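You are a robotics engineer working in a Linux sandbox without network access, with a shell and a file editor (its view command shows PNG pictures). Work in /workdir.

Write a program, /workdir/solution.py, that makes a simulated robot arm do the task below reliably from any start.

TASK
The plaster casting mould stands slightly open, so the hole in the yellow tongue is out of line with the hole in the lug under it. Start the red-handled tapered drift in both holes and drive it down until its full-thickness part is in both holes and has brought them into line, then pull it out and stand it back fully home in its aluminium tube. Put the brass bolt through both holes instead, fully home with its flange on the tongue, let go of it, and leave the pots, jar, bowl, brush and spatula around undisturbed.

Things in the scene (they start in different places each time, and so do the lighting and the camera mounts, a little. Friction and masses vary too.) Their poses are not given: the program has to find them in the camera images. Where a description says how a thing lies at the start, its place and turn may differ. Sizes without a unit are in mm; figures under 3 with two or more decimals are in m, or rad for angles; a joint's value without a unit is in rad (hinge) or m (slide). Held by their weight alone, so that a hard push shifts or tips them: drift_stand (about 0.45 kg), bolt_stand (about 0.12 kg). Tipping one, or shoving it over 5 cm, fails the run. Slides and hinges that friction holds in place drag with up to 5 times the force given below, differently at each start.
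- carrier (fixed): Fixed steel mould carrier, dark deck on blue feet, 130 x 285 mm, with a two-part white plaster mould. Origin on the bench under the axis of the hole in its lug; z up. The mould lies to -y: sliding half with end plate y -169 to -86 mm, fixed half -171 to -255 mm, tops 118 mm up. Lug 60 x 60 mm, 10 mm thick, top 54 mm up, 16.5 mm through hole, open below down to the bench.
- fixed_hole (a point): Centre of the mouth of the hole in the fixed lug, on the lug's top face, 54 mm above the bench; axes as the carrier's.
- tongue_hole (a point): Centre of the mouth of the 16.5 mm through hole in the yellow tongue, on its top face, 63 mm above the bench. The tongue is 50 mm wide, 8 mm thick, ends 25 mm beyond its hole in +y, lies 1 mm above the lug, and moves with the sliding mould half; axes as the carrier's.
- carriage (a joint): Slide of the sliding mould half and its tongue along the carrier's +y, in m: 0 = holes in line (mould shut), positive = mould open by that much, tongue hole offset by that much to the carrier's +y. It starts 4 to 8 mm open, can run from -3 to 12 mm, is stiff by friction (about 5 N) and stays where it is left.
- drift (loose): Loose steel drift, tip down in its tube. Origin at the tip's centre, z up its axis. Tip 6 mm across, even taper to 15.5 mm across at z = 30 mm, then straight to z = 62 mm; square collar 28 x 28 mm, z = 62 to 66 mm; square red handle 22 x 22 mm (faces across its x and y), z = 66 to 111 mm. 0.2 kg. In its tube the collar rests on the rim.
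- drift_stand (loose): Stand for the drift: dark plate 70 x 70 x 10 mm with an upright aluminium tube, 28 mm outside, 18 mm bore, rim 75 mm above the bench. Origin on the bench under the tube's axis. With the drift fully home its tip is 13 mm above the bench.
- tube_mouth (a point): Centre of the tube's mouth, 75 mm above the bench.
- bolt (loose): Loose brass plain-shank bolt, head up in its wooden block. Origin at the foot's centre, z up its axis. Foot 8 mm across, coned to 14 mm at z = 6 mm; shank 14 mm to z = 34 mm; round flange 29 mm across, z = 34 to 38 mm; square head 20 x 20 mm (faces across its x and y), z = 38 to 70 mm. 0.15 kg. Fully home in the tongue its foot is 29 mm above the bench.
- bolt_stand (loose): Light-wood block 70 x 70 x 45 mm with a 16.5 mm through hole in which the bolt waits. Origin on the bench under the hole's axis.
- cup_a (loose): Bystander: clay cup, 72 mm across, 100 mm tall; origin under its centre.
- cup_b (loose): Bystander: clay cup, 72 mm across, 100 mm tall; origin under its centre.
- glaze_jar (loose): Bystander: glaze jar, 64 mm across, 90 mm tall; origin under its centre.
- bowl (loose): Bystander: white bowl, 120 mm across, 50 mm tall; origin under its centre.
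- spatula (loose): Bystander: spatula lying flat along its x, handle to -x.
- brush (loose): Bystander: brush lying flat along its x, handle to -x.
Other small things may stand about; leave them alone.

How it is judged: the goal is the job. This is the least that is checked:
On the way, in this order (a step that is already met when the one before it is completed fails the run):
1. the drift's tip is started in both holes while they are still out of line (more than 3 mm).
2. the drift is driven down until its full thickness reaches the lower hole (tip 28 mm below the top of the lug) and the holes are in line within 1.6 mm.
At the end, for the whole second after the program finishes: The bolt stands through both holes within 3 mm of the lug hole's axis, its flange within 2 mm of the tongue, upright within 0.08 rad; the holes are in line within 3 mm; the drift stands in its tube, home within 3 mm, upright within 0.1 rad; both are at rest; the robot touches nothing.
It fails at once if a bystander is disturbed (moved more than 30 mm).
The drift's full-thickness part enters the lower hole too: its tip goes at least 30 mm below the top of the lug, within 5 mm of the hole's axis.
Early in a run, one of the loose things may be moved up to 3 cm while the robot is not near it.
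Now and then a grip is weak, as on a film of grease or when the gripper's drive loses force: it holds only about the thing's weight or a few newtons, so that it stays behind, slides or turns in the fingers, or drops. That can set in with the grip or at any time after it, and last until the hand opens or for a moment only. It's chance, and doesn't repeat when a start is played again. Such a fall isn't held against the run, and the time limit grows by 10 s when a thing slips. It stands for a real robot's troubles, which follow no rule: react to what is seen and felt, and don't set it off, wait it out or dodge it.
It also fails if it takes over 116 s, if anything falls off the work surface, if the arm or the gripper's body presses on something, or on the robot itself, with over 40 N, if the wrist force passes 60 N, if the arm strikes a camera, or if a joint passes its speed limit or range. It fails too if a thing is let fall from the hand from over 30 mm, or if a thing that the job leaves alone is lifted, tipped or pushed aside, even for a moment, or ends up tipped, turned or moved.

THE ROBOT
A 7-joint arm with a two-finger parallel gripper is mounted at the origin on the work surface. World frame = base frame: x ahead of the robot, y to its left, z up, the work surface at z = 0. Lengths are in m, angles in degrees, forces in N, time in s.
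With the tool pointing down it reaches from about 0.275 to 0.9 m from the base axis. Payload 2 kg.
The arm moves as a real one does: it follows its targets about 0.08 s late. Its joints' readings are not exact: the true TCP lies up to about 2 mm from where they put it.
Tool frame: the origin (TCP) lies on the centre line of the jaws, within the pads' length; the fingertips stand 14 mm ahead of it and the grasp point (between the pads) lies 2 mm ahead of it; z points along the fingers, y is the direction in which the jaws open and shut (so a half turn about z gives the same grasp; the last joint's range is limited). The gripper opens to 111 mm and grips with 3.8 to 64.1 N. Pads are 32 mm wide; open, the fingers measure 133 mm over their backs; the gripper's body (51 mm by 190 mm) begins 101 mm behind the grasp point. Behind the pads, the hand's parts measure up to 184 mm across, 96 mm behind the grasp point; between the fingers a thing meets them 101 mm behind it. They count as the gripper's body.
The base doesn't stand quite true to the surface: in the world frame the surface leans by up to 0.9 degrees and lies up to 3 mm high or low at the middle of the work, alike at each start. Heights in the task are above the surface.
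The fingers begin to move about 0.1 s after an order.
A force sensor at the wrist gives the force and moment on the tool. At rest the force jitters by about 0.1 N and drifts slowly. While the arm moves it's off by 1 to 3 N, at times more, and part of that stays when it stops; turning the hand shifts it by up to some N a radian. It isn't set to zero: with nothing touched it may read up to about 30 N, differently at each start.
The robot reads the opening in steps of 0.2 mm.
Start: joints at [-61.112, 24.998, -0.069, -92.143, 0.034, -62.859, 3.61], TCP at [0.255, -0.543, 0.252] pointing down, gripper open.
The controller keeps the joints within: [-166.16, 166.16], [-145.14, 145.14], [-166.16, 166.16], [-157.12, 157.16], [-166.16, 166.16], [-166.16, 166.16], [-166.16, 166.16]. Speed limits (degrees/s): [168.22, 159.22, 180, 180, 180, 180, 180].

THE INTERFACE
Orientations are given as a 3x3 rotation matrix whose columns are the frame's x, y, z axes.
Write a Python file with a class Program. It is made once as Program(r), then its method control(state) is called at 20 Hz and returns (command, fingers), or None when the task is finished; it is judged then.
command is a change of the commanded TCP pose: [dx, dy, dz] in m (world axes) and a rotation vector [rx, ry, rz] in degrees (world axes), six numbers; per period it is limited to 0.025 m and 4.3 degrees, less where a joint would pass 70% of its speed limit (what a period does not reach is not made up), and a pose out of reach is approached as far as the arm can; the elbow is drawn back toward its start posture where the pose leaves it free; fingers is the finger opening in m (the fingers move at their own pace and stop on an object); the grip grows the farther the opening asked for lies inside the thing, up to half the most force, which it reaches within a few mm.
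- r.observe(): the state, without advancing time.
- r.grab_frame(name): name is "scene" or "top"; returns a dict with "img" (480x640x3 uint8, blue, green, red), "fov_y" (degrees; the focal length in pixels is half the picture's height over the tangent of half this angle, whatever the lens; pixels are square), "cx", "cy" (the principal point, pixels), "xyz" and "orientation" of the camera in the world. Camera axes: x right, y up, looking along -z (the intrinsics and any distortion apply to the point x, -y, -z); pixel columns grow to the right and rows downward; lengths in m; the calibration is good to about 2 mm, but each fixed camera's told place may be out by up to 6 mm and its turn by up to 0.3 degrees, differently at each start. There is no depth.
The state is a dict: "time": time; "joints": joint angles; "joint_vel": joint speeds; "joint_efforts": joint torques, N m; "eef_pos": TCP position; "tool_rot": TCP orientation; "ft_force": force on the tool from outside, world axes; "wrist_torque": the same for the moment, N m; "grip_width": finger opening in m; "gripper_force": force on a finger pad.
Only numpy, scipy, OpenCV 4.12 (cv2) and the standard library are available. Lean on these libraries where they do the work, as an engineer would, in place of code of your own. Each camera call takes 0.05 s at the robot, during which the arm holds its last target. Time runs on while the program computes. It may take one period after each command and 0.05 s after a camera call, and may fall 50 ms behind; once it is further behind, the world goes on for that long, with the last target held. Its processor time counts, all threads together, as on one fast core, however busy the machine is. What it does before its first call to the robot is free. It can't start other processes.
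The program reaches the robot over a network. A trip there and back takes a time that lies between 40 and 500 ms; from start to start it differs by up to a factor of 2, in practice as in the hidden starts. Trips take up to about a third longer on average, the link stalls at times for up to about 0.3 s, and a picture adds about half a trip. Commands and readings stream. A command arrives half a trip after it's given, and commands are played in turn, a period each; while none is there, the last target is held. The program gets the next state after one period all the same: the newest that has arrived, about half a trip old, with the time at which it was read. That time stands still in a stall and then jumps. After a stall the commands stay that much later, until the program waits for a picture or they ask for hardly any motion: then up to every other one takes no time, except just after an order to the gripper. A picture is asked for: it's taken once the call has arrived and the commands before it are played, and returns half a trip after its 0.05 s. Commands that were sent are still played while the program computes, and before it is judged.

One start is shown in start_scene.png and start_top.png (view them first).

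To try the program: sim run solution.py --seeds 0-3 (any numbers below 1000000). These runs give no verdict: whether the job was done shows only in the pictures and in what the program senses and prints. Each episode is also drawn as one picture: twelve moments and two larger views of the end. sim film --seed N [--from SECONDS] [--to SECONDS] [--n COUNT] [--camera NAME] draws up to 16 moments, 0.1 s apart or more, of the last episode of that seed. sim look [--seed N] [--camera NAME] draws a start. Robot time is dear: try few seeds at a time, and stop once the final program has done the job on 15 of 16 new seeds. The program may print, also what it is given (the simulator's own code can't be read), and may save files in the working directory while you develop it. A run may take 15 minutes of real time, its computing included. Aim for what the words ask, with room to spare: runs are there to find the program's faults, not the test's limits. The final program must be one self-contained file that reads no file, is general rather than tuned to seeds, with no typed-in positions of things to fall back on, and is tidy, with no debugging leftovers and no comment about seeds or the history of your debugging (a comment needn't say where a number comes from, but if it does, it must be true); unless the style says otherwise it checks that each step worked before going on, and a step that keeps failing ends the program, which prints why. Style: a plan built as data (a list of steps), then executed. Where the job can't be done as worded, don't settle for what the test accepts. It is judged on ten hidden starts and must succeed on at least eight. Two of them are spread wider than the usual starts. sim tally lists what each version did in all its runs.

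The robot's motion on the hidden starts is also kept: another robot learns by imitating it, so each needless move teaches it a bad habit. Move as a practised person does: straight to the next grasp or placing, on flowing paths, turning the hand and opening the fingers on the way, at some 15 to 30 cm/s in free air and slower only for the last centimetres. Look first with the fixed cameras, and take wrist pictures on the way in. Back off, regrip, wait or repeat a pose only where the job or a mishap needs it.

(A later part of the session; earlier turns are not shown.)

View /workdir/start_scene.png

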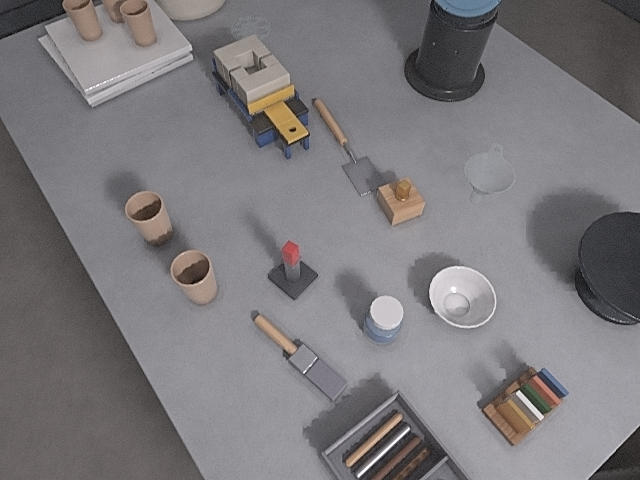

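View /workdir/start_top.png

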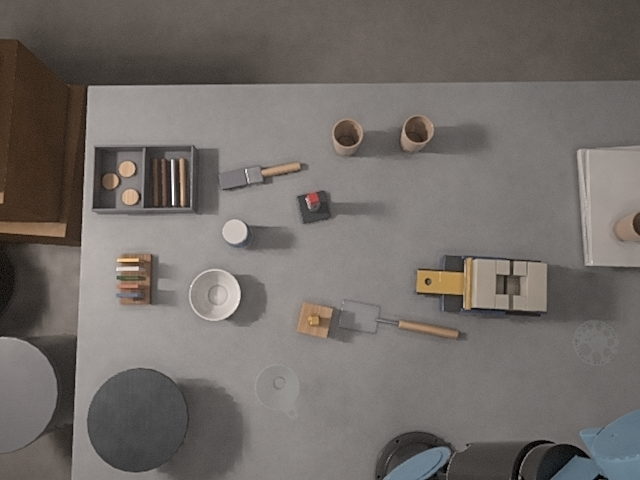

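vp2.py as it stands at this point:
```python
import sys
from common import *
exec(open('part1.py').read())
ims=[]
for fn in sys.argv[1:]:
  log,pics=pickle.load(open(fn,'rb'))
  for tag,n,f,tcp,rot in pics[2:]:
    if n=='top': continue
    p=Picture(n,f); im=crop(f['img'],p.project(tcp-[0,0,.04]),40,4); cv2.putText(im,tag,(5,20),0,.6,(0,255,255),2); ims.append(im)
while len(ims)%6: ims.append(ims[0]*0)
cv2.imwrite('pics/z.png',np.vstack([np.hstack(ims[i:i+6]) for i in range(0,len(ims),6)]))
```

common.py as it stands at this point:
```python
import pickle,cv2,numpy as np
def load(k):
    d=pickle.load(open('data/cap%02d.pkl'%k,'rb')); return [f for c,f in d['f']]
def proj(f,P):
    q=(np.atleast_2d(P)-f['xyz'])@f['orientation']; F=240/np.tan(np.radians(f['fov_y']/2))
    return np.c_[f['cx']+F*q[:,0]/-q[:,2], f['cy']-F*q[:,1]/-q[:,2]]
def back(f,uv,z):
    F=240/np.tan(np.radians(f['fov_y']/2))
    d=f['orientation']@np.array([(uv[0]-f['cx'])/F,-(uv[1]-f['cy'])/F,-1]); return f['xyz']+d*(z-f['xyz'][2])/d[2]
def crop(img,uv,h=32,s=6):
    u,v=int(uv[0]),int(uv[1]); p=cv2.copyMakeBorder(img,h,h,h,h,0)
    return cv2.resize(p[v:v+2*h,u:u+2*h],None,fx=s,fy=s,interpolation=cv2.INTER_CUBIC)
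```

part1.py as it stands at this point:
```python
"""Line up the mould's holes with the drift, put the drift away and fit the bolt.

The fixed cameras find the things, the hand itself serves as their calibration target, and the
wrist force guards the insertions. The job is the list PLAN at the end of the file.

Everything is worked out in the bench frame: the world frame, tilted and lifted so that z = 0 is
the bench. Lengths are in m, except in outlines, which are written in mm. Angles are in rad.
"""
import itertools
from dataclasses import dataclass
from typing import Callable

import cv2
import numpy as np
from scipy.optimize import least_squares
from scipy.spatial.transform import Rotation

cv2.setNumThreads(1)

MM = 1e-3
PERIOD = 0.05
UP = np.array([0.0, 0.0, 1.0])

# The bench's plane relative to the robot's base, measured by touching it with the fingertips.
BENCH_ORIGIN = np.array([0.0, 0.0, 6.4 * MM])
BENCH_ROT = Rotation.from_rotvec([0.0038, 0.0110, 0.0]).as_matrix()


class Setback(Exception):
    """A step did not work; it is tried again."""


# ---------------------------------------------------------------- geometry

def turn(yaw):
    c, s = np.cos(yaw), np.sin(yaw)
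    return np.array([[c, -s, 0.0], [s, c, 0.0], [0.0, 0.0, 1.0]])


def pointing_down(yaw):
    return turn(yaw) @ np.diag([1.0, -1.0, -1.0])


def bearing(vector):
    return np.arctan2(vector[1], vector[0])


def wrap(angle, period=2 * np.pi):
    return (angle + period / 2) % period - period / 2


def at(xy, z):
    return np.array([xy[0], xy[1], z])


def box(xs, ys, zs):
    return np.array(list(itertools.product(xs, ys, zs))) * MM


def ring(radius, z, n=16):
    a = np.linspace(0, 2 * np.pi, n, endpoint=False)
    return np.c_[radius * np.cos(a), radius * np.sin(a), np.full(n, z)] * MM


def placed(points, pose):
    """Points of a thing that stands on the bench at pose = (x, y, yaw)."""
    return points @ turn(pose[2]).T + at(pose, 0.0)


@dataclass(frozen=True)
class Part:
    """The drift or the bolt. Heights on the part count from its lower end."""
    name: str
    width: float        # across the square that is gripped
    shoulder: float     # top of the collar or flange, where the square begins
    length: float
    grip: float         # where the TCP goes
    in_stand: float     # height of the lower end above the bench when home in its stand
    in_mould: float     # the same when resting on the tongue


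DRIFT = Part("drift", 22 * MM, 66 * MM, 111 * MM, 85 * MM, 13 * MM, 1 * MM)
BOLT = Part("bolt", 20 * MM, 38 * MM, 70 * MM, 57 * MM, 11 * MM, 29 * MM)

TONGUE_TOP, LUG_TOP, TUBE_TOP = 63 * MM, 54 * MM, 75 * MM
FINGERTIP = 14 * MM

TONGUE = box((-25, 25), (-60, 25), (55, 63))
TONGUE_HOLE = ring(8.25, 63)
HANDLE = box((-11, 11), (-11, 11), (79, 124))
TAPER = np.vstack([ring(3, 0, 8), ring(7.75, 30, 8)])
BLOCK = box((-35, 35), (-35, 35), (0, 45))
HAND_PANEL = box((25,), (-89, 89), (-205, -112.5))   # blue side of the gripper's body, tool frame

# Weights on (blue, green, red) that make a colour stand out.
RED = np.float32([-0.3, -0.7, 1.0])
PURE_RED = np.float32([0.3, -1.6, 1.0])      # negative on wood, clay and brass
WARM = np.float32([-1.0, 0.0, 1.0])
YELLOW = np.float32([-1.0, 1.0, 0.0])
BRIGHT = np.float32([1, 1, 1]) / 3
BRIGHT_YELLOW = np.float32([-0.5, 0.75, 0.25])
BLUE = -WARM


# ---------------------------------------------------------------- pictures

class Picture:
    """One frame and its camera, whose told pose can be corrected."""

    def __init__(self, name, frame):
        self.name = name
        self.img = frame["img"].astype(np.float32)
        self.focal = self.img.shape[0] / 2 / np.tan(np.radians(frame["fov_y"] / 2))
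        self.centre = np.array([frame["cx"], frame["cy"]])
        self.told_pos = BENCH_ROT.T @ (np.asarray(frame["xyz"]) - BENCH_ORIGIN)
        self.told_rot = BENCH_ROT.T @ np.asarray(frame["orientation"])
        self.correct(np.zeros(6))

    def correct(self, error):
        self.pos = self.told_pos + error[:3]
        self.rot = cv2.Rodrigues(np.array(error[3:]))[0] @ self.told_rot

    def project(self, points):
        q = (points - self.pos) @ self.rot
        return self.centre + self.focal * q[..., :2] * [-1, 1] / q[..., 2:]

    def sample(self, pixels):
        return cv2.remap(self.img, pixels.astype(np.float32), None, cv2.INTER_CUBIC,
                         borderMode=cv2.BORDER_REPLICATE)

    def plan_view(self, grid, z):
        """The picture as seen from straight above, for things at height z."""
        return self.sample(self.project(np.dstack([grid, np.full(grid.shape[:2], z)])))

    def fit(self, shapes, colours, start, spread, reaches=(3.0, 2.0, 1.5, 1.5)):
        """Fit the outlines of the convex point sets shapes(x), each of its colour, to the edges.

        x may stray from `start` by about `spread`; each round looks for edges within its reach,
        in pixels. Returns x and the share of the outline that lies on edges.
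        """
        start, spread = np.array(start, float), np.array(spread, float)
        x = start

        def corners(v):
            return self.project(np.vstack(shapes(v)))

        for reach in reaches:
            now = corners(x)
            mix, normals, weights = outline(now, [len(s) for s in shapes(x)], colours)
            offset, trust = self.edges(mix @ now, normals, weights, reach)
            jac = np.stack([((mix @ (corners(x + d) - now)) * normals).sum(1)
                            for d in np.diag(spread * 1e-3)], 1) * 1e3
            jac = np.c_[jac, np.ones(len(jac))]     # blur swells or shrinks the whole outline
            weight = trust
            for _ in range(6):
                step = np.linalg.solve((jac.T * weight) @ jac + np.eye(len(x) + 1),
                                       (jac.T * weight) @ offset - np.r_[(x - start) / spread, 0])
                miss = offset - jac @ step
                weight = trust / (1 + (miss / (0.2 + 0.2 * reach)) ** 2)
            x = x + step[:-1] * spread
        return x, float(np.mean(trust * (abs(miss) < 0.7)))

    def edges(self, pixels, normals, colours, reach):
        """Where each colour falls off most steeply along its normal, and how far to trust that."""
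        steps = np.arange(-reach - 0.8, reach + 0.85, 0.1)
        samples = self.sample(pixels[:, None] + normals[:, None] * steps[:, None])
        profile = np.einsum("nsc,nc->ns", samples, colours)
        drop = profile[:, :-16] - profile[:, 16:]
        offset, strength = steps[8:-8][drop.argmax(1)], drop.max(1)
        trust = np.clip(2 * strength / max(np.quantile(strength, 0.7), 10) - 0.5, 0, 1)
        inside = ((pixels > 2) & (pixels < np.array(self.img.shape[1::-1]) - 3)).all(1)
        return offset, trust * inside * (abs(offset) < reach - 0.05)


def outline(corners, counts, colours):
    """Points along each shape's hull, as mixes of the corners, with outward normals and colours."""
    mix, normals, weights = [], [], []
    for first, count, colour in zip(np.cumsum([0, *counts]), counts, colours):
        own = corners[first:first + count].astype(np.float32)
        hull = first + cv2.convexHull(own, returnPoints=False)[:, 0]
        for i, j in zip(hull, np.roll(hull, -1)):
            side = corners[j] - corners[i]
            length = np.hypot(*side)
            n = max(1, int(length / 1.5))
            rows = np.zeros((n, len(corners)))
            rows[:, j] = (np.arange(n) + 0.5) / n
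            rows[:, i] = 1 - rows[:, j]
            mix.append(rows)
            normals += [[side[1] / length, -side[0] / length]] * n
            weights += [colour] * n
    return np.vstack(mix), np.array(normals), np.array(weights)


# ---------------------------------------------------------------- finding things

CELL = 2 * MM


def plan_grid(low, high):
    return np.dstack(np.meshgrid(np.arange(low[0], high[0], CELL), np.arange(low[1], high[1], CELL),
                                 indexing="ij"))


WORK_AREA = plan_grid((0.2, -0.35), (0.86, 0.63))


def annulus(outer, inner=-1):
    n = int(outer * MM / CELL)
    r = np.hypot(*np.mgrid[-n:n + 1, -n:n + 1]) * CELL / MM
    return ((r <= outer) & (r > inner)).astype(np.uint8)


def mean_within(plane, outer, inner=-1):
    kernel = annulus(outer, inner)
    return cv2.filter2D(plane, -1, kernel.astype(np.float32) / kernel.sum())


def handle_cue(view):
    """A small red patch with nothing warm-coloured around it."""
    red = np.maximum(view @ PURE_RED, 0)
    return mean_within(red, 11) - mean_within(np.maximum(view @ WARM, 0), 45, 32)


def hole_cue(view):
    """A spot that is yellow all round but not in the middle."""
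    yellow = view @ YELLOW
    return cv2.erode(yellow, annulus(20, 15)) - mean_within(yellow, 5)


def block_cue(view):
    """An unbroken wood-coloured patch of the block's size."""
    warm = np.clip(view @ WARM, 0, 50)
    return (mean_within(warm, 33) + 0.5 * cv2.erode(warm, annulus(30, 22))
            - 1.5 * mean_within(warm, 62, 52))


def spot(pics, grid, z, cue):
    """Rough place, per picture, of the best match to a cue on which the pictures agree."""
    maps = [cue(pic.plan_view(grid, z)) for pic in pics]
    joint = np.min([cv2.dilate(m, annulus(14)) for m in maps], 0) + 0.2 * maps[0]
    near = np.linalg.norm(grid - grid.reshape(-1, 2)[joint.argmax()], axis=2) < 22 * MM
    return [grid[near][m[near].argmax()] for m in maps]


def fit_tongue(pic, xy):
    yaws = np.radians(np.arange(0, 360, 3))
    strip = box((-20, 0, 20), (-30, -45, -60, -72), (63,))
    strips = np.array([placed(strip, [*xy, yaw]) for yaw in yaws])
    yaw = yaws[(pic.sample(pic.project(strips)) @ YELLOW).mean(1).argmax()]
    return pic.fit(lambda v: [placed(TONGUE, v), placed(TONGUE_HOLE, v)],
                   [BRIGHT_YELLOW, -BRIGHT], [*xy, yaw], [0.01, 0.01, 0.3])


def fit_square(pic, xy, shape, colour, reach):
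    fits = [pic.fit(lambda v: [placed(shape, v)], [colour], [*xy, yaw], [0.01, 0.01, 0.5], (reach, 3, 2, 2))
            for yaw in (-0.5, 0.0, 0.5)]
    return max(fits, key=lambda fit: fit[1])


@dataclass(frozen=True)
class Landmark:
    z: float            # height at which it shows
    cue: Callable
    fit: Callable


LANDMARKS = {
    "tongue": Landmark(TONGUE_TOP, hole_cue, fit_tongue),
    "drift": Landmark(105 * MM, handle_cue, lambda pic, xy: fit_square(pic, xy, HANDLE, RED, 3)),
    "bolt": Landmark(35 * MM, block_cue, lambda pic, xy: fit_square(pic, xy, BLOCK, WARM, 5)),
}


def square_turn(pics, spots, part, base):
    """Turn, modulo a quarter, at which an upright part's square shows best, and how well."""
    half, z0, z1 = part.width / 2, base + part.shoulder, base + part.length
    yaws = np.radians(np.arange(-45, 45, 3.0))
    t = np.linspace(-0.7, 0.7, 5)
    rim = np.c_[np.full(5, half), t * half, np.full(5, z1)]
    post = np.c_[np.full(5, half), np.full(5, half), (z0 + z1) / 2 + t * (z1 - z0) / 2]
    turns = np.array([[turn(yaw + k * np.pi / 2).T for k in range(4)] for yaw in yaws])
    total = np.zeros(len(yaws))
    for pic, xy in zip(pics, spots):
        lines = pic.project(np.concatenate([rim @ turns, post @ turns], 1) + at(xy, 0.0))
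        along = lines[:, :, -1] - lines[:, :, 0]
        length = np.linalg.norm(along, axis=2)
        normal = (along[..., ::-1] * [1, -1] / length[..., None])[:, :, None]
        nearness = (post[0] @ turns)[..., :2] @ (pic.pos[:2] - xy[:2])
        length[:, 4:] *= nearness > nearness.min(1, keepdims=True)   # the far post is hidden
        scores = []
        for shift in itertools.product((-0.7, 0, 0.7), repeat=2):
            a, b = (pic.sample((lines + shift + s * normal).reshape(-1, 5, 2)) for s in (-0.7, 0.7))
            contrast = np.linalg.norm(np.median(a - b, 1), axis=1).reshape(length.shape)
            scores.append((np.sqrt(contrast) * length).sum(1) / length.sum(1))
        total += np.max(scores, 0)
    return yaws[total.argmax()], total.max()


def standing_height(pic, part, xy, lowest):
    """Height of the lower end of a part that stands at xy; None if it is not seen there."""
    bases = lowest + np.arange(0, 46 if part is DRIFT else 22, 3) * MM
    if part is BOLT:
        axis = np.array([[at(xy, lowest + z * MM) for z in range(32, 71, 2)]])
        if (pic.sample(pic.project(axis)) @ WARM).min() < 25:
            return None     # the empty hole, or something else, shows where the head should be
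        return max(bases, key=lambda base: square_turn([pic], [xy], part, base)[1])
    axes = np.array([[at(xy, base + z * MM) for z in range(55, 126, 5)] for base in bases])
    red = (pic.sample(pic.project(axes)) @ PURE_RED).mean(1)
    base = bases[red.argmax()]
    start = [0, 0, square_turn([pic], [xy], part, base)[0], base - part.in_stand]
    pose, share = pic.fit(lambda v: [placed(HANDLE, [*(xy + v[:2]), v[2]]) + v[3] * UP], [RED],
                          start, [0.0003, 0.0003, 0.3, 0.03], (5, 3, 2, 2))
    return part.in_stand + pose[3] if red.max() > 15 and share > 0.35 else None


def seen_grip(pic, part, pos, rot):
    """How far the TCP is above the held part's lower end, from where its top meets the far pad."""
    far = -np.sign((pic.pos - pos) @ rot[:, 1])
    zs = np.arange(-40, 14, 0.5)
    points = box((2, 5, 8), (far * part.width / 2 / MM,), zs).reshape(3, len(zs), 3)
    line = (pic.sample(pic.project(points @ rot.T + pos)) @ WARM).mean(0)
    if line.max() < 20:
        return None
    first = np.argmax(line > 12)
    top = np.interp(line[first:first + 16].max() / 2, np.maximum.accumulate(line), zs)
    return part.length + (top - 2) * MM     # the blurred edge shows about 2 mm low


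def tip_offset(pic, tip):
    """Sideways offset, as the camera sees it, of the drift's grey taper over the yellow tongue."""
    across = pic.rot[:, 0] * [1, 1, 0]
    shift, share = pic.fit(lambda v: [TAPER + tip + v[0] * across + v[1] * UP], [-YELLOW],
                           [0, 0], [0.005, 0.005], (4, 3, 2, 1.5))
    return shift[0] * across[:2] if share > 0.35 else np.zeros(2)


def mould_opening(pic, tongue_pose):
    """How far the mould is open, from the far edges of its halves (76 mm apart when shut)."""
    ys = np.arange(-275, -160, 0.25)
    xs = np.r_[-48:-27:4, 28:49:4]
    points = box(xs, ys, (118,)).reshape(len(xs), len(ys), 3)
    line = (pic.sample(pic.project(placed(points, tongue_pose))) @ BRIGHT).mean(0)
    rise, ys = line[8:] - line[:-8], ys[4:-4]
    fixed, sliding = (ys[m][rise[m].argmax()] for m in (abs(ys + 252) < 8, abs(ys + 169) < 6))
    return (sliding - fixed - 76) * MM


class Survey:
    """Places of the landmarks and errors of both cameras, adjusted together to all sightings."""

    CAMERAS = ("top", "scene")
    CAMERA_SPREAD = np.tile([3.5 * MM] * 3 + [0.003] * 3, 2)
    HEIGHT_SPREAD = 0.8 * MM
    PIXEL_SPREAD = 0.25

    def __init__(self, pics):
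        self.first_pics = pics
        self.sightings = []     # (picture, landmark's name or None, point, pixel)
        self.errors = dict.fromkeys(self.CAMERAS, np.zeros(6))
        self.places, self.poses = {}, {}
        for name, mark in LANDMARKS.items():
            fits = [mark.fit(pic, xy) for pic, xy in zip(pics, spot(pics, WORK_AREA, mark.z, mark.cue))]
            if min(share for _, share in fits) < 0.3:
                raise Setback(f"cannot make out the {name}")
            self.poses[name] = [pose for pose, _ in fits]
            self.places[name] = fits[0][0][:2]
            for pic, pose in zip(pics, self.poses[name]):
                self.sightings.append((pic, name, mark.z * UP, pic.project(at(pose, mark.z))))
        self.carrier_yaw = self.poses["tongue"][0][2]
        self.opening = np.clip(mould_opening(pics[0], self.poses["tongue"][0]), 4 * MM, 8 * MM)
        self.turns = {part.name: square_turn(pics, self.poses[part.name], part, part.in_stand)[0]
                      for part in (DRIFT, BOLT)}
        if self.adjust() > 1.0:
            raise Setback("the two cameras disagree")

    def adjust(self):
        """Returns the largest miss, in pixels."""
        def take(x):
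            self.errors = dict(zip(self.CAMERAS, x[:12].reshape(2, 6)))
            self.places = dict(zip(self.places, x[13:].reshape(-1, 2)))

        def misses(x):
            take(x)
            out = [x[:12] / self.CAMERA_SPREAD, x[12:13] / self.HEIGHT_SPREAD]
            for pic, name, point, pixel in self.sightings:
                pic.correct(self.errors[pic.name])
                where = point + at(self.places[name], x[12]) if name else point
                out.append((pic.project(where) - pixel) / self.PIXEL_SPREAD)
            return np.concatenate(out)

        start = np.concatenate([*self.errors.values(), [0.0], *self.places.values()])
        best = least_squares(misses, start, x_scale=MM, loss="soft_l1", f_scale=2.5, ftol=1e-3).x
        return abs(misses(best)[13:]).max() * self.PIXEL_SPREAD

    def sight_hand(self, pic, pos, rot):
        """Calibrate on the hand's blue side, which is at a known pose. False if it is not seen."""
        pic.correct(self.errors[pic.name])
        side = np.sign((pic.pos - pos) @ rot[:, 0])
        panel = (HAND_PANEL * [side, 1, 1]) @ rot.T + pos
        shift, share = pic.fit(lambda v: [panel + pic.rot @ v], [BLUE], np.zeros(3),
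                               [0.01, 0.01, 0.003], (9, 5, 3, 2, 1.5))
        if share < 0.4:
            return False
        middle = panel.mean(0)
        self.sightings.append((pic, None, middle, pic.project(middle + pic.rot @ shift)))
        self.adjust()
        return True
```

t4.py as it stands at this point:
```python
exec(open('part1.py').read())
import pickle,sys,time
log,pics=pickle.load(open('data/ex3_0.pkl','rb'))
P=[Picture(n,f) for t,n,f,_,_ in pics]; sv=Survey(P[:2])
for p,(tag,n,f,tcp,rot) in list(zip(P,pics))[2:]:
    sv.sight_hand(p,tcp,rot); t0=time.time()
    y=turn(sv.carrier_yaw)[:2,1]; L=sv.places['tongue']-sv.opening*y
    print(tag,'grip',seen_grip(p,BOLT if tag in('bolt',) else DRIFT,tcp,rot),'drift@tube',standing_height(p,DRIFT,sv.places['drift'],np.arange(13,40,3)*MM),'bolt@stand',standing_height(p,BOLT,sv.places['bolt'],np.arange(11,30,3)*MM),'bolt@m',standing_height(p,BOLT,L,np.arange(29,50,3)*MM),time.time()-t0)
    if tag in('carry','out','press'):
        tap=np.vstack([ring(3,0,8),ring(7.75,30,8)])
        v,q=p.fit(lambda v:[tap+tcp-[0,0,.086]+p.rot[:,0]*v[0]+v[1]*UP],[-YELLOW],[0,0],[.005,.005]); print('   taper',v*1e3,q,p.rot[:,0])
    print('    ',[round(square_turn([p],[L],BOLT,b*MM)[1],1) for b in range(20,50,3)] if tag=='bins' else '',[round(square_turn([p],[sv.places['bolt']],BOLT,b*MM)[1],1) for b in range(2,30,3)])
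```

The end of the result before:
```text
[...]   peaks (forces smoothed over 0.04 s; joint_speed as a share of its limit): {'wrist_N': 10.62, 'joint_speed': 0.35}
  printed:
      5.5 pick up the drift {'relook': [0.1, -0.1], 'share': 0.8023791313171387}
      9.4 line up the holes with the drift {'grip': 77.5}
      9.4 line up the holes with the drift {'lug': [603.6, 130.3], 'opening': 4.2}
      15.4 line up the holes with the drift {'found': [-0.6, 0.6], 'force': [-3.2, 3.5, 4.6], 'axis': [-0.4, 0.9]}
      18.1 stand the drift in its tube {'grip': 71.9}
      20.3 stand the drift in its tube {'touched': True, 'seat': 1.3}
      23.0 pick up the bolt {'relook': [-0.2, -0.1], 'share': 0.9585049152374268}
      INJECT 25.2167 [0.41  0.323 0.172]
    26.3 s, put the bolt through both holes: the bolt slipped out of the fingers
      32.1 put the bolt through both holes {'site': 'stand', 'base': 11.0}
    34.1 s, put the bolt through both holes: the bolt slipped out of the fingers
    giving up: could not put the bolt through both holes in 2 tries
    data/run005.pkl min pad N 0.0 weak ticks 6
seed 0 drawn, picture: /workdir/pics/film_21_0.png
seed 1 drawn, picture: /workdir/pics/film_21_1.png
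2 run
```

```bash
cd /workdir; python3 vp2.py data/run005.pkl; python3 - <<'E'
from common import *
R=[]
for fn in ('004','005'):
    log,pics=pickle.load(open('data/run%s.pkl'%fn,'rb'))
    i=[k for k,p in enumerate(pics) if p[1]=='top'][-1]
    R.append(np.hstack([pics[i][2]['img'],pics[i+1][2]['img']]))
z=cv2.imread('pics/z.png'); R=np.vstack(R)
cv2.imwrite('pics/z2.png',cv2.resize(R,None,fx=1.5,fy=1.5,interpolation=cv2.INTER_CUBIC))
E
```

View /workdir/pics/z2.png

View /workdir/pics/z.png

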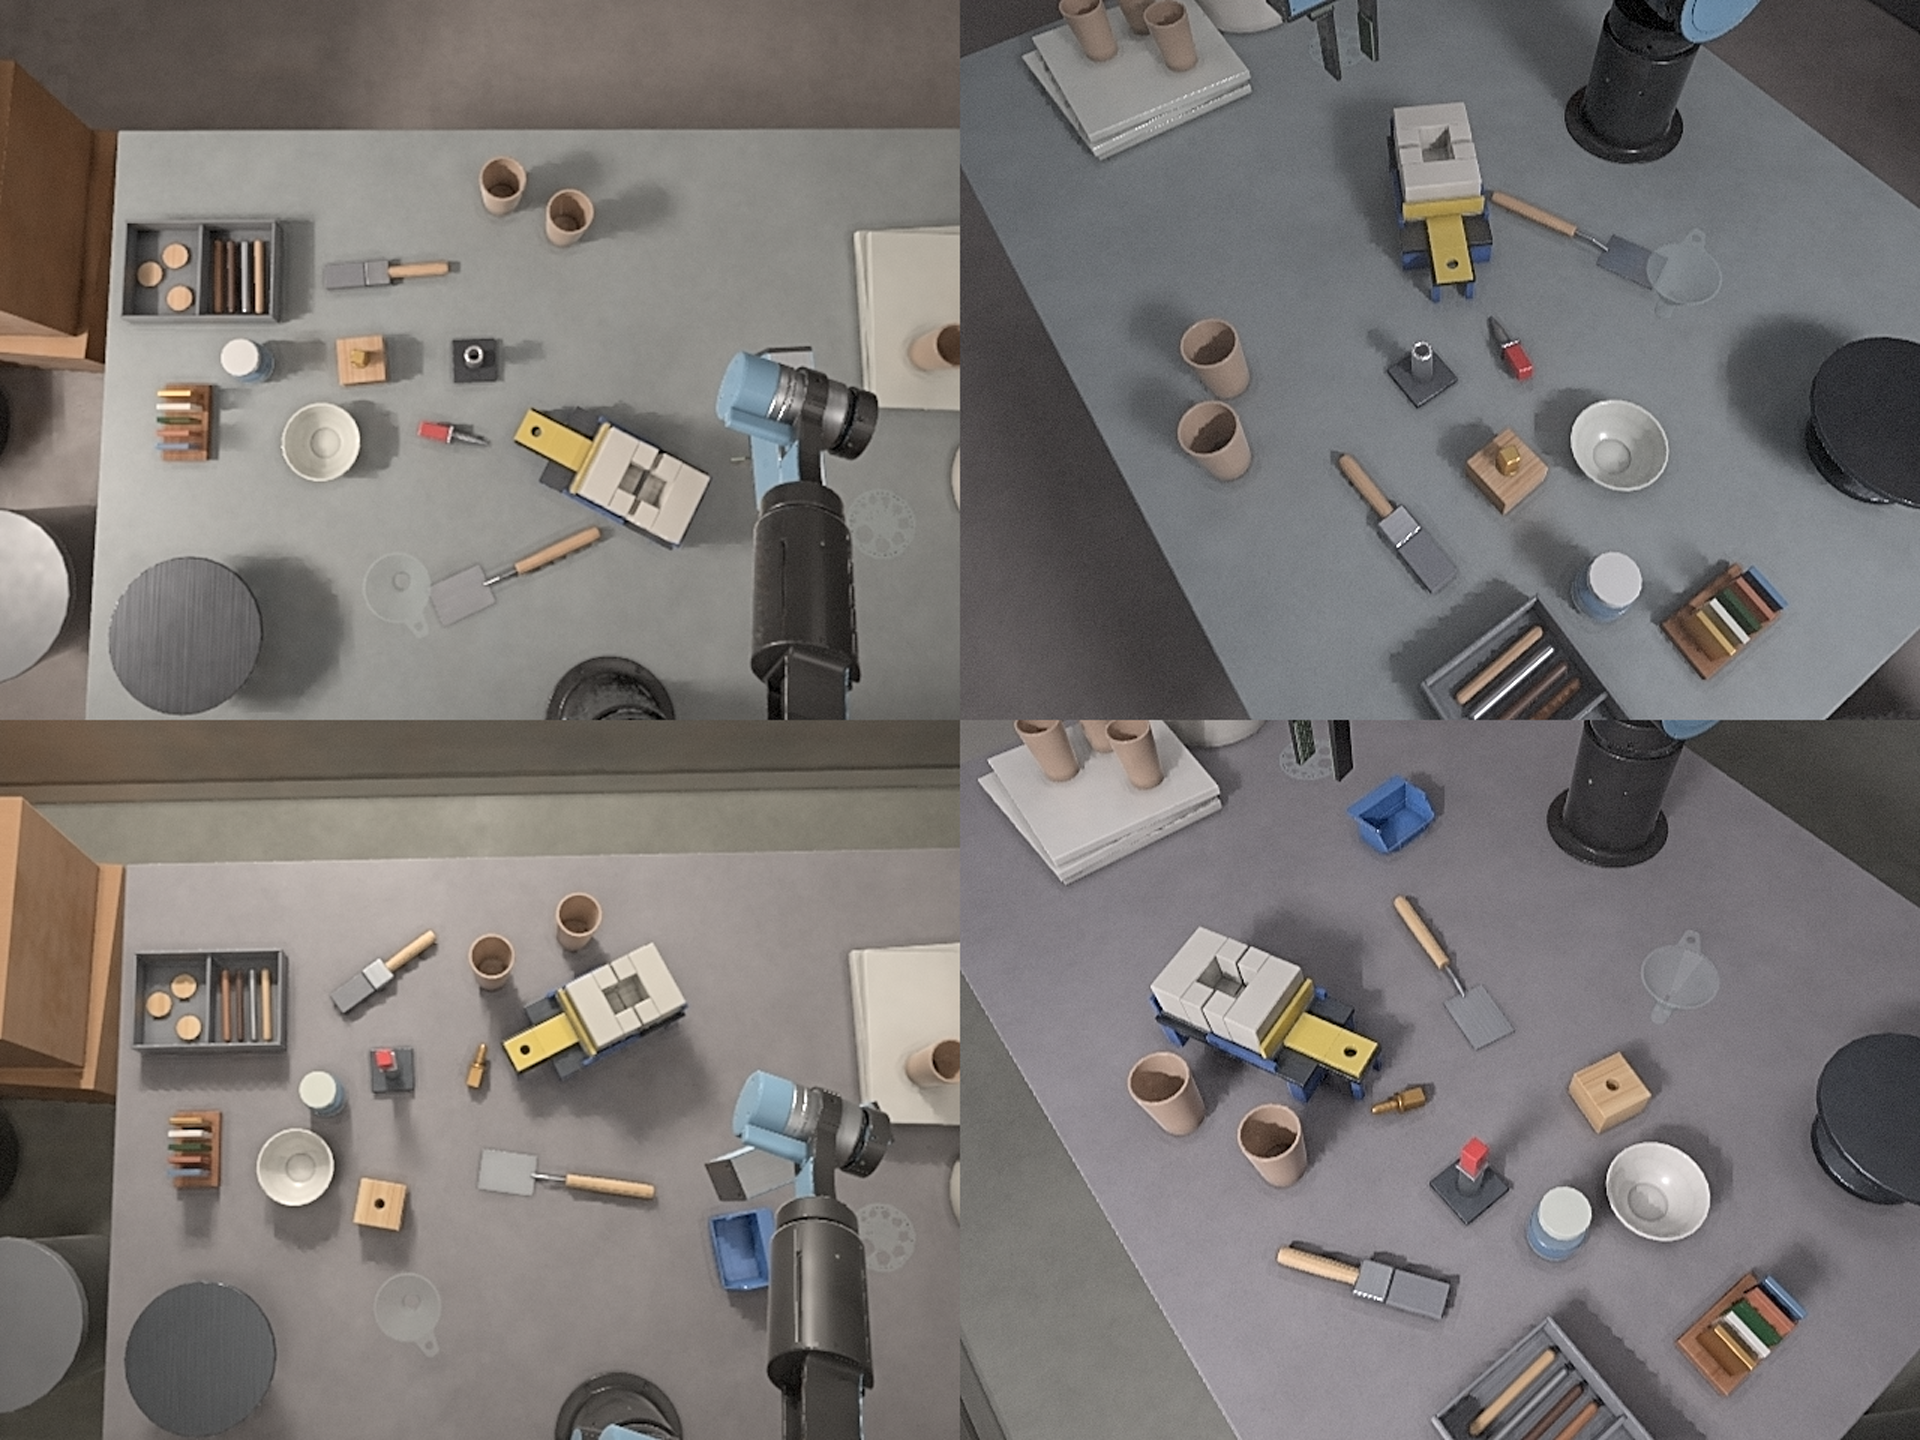

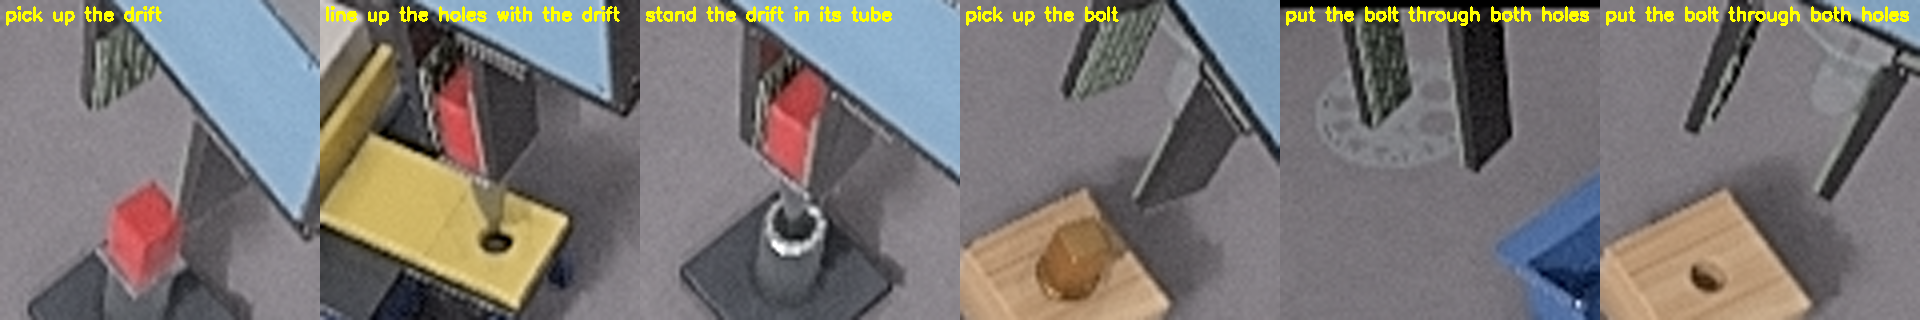

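```bash
cd /workdir; python3 - <<'E'
s=open('part1.py').read()
old=s[s.index("    def fit(self, shapes"):s.index("    def edges(self")]
s=s.replace(old,'')
s=s.replace('''# ---------------------------------------------------------------- finding things
''','''def fit(pics, shapes, colours, start, spread, reaches=(3, 2, 1.5, 1.5)):
    """Fit the outlines of the convex point sets shapes(x), each of its colour, to the pictures.

    x may stray from `start` by about `spread`; each round looks for edges within its reach, in
    pixels. Returns x and the share of the outline that lies on edges.
    """
    start, spread = np.array(start, float), np.array(spread, float)
    x = start
    for reach in reaches:
        counts = [len(shape) for shape in shapes(x)]
        points = np.array([np.vstack(shapes(x + d)) for d in (0, *np.diag(spread * 1e-3))])
        rows = []
        for pic in pics:
            corners = pic.project(points)
            mix, normals, weights = outline(corners[0], counts, colours)
            slopes = (mix @ (corners[1:] - corners[0]) * normals).sum(2).T * 1e3
            swell = np.ones(len(mix))       # blur swells or shrinks the whole outline
            rows.append(np.c_[slopes, swell, np.c_[pic.edges(mix @ corners[0], normals, weights, reach)]])
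        rows = np.vstack(rows)
        jac, offset, trust = rows[:, :-2], rows[:, -2], rows[:, -1]
        weight = trust
        for _ in range(6):
            step = np.linalg.solve((jac.T * weight) @ jac + np.eye(len(x) + 1),
                                   (jac.T * weight) @ offset - np.r_[(x - start) / spread, 0])
            miss = offset - jac @ step
            weight = trust / (1 + (miss / (0.2 + 0.2 * reach)) ** 2)
        x = x + step[:-1] * spread
    return x, float(np.mean(trust * (abs(miss) < 0.7)))


def best_fit(fits):
    return max(fits, key=lambda found: found[1])


# ---------------------------------------------------------------- finding things
''')
s=s.replace("pic.fit(lambda","fit([pic], lambda").replace("    return max(fits, key=lambda fit: fit[1])","    return best_fit(fits)")
old=s[s.index("        axis = np.array([[at(xy, lowest"):s.index("        return max(bases, key")]
s=s.replace(old,'''        axis = np.array([at(xy, lowest + z * MM) for z in range(34, 65, 2)])
        mouth = at(xy, lowest + 34 * MM)
        head, inside, around = pic.sample(pic.project(np.array([axis, mouth + ring(4, 0), mouth + ring(12, 0)])))
        standing_height.dbg=((head @ WARM).min(), (inside @ BRIGHT).mean() / np.quantile(around @ BRIGHT, 0.2))
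        empty = (inside @ BRIGHT).mean() < 0.7 * np.quantile(around @ BRIGHT, 0.2)
        if empty or (head @ WARM).min() < 20:
            return None
''')
old=s[s.index("    first = np.argmax(line > 12)"):s.index("def tip_offset")]
s=s.replace(old,'''    off_part = zs[(zs < zs[line.argmax()]) & (line < max(12, 0.3 * line.max()))]
    return part.length + off_part.max() * MM if len(off_part) else None


''')
s=s.replace('''def seen_grip(''','''def lying_pose(pics, before, part):
    """Middle of the square of a part that lies on the bench, and the direction to its lower end."""
    middle = (part.shoulder + part.length) / 2
    half = part.width / 2 / MM
    square = box((-half, half), (-half, half), (part.shoulder / MM, part.length / MM))
    if part is DRIFT:
        cue, shapes, colours = PURE_RED, [square, np.vstack([TAPER, ring(7.75, 62, 8)])], [RED, -BRIGHT]
    else:
        cue, shapes, colours = YELLOW, [square, BOLT_SHANK], [WARM, WARM]

    def frame(v):
        return Rotation.from_euler("ZYZ", [v[3], np.pi / 2 + v[4], v[5]]).as_matrix()

    def lying(v):
        rot = frame(v)
        return [(shape - middle * UP) @ rot.T + v[:3] for shape in shapes]

    gain = [np.maximum(new.plan_view(WORK_AREA, 13 * MM) @ cue, 0) - np.maximum(old.plan_view(WORK_AREA, 13 * MM) @ cue, 0)
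            for new, old in zip(pics, before)]
    score = np.min([mean_within(g, 12) for g in gain], 0)
    xy = WORK_AREA.reshape(-1, 2)[score.argmax()]

    # The rest of the part lies where the pictures have changed most.
    headings = np.radians(np.arange(0, 360, 5))
    rays = np.array([[at(xy - r * turn(h)[:2, 0], 13 * MM) for r in np.linspace(0.3, 0.85, 12) * middle]
                     for h in headings])
    change = sum(np.linalg.norm(new.sample(new.project(rays)) - old.sample(old.project(rays)), axis=2)
                 for new, old in zip(pics, before))
    heading = headings[np.sqrt(change).mean(1).argmax()]
    starts = [[*(xy + ahead * turn(heading)[:2, 0]), 13 * MM, heading, 0, roll]
              for ahead in (0, 8 * MM) for roll in (0, np.pi / 4)]
    v, share = best_fit(fit(pics, lying, colours, start, [0.01, 0.01, 0.005, 0.3, 0.2, 0.3], (5, 3, 2, 2))
                        for start in starts)
    lying_pose.dbg = (score.max(), share, v, lying(v))
    if score.max() < 15 or share < 0.35:
        raise Setback(f"cannot find the {part.name}")
    return v[:3], -frame(v)[:, 2]


def seen_grip(''')
s=s.replace("BLOCK = box","BOLT_SHANK = np.vstack([ring(4, 0, 8), ring(7, 6, 8), ring(7, 34, 8)])\nBLOCK = box")
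open('part1.py','w').write(s)
E
cat > t7.py <<'E'
exec(open('part1.py').read())
import pickle,sys,time,glob
from common import crop
def replay(fn):
    log,pics=pickle.load(open(fn,'rb')); P=[Picture(n,f) for t,n,f,_,_ in pics]; sv=Survey(P[:2]); prev=None
    for p,(tag,n,f,tcp,rot) in list(zip(P,pics))[2:]:
        if n=='scene' and (prev is None or prev.name!='top'): sv.sight_hand(p,tcp,rot)
        p.correct(sv.errors[n])
        if n=='scene': yield sv,tag,p,prev,tcp,rot
        prev=p
if __name__=='__main__':
  for fn in ['data/ex3_0.pkl']+sorted(glob.glob('data/run*'))[1:]:
    print(fn)
    for sv,tag,p,prev,tcp,rot in replay(fn):
        L=sv.places['tongue']-sv.opening*turn(sv.carrier_yaw)[:2,1]; o=[]
        for xy,z in((sv.places['bolt'],.011),(L,.029)):
            b=standing_height(p,BOLT,xy,z); o.append((b and round(b*1e3),np.round(standing_height.dbg,2).tolist()))
        g=seen_grip(p,BOLT if 'bolt' in tag else DRIFT,tcp,rot); d=standing_height(p,DRIFT,sv.places['drift'],.013); d2=standing_height(p,DRIFT,L,.001)
        print('  %-20s'%tag[:20],'grip',g and round(g*1e3,1),'drift',d and round(d*1e3,1),d2 and round(d2*1e3,1),'bolt',o)
E
python3 t7.py
cat > t8.py <<'E'
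from t7 import *
ims=[]
for fn,part in zip(sys.argv[1::2],sys.argv[2::2]):
    for sv,tag,p,prev,tcp,rot in replay('data/run%s.pkl'%fn):
        if prev and prev.name=='top':
            t0=time.time()
            try: lying_pose([prev,p],sv.first_pics,eval(part))
            except Setback as e: print(e)
            sc,sh,v,S=lying_pose.dbg; print(sc,sh,(v[:3]*1e3).round(1),np.degrees(v[3:]).round(1),time.time()-t0)
            for q in (prev,p):
                c=q.project(np.vstack(S).mean(0)).astype(int); im=crop(q.img.astype(np.uint8),c,36,6)
                for s in S: cv2.polylines(im,[cv2.convexHull(((q.project(s)-c+36.5)*6-.5).astype(np.int32))],True,(0,255,0))
                ims.append(im)
while len(ims)%4: ims.append(ims[0]*0)
cv2.imwrite('pics/z.png',np.vstack([np.hstack(ims[i:i+4]) for i in range(0,len(ims),4)]))
E
python3 t8.py 004 DRIFT 005 BOLT
```

View /workdir/pics/z.png

```text
data/ex3_0.pkl
  hover                grip None drift 13.7 None bolt [(11, [69.93000030517578, 1.7300000190734863]), (None, [6.619999885559082, 1.8600000143051147])]
  carry                grip 83.5 drift None None bolt [(11, [71.7699966430664, 1.659999966621399]), (41, [21.81999969482422, 1.0299999713897705])]
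  ins                  grip 84.0 drift None None bolt [(11, [72.51000213623047, 1.7000000476837158]), (50, [21.65999984741211, 1.4299999475479126])]
  out                  grip 83.5 drift None None bolt [(14, [72.11000061035156, 1.6100000143051147]), (None, [22.829999923706055, 0.4399999976158142])]
  press                grip 84.0 drift None None bolt [(14, [71.30000305175781, 1.6200000047683716]), (None, [37.040000915527344, 0.4000000059604645])]
  back                 grip 85.0 drift None None bolt [(11, [69.23999786376953, 1.6200000047683716]), (None, [-54.81999969482422, 0.9800000190734863])]
  up                   grip None drift 11.5 None bolt [(11, [73.0, 1.600000023841858]), (None, [41.459999084472656, 0.4300000071525574])]
  bolt                 grip 53.5 drift 13.7 None bolt [(None, [27.40999984741211, 0.41999998688697815]), (None, [30.969999313354492, 0.5199999809265137])]
  bins                 grip 84.0 drift 13.5 None bolt [(None, [28.049999237060547, 0.4099999964237213]), (29, [69.12000274658203, 1.409999966621399])]
data/run001.pkl
  pick drift           grip None drift 14.4 None bolt [(11, [89.0, 1.0499999523162842]), (None, [-56.130001068115234, 1.0099999904632568])]
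  align                grip 82.5 drift None None bolt [(11, [89.5199966430664, 0.9800000190734863]), (50, [38.20000076293945, 7.019999980926514])]
  stow                 grip 80.5 drift None None bolt [(11, [88.61000061035156, 1.0700000524520874]), (None, [-57.20000076293945, 1.0099999904632568])]
  pick bolt            grip None drift 12.9 None bolt [(11, [87.9800033569336, 0.9700000286102295]), (None, [53.459999084472656, 0.3400000035762787])]
  fit bolt             grip 52.5 drift 14.4 None bolt [(None, [55.7400016784668, 0.4300000071525574]), (None, [49.04999923706055, 0.47999998927116394])]
  inspect              grip 87.5 drift 14.5 None bolt [(None, [55.119998931884766, 0.41999998688697815]), (29, [97.16999816894531, 1.0499999523162842])]
data/run002.pkl
  pick drift           grip None drift 12.8 None bolt [(11, [72.37000274658203, 0.9900000095367432]), (50, [63.7599983215332, 1.0])]
  align                grip 86.0 drift None None bolt [(11, [71.29000091552734, 0.9900000095367432]), (None, [15.079999923706055, 1.1399999856948853])]
  stow                 grip 87.0 drift None None bolt [(11, [74.19999694824219, 0.9800000190734863]), (None, [42.31999969482422, 0.4300000071525574])]
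  pick bolt            grip None drift 10.5 None bolt [(11, [71.4000015258789, 1.0099999904632568]), (None, [39.75, 0.4399999976158142])]
  fit bolt             grip 60.5 drift 10.3 None bolt [(None, [38.02000045776367, 0.5400000214576721]), (None, [33.29999923706055, 0.4699999988079071])]
  inspect              grip 103.5 drift 10.6 None bolt [(None, [37.25, 0.5400000214576721]), (29, [54.779998779296875, 1.340000033378601])]
data/run003.pkl
  pick drift           grip None drift 12.5 None bolt [(14, [73.62000274658203, 1.2400000095367432]), (None, [-41.060001373291016, 0.5899999737739563])]
  align                grip 82.5 drift None None bolt [(11, [77.16000366210938, 1.2999999523162842]), (50, [42.220001220703125, 0.9100000262260437])]
  stow                 grip 84.0 drift None None bolt [(14, [74.26000213623047, 1.2400000095367432]), (None, [-39.119998931884766, 1.0199999809265137])]
  pick bolt            grip None drift None None bolt [(14, [75.58999633789062, 1.3200000524520874]), (None, [-4.110000133514404, 1.0199999809265137])]
  fit bolt             grip 55.0 drift 11.5 None bolt [(None, [53.70000076293945, 0.5400000214576721]), (None, [35.2599983215332, 0.4399999976158142])]
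  inspect              grip 90.5 drift 11.9 None bolt [(None, [54.18000030517578, 0.550000011920929]), (29, [67.69999694824219, 1.1699999570846558])]
data/run004.pkl
  pick up the drift    grip None drift 13.6 None bolt [(11, [70.27999877929688, 1.5399999618530273]), (None, [11.010000228881836, 1.75])]
  line up the holes wi grip None drift None None bolt [(11, [72.8499984741211, 1.6299999952316284]), (50, [66.23999786376953, 1.399999976158142])]
  line up the holes wi grip 112.0 drift None None bolt [(11, [72.80999755859375, 1.7699999809265137]), (50, [68.0999984741211, 1.3799999952316284])]
  line up the holes wi grip None drift None None bolt [(14, [71.7300033569336, 1.7200000286102295]), (50, [66.2699966430664, 1.350000023841858])]
data/run005.pkl
  pick up the drift    grip None drift 13.3 None bolt [(11, [80.44999694824219, 1.2000000476837158]), (29, [69.01000213623047, 0.75])]
  line up the holes wi grip 86.5 drift None None bolt [(14, [82.72000122070312, 1.309999942779541]), (32, [49.33000183105469, 0.7900000214576721])]
  stand the drift in i grip 80.5 drift 84.9 None bolt [(11, [80.6500015258789, 1.8700000047683716]), (None, [-0.8600000143051147, 0.2800000011920929])]
  pick up the bolt     grip None drift 12.5 None bolt [(11, [76.5999984741211, 1.2200000286102295]), (None, [0.1599999964237213, 0.28999999165534973])]
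  put the bolt through grip None drift 12.4 None bolt [(None, [54.040000915527344, 0.5099999904632568]), (None, [0.09000000357627869, 0.28999999165534973])]
  put the bolt through grip None drift 12.4 None bolt [(None, [52.709999084472656, 0.5600000023841858]), (None, [0.029999999329447746, 0.28999999165534973])]
59.201664 0.637517206462813 [441.1 270.8  19.1] [ 75.4 -12.3   8.7] 0.09867000579833984
38.05034 0.762843570113182 [568.5 210.6  11.8] [163.3   6.1   4. ] 0.09116220474243164
```

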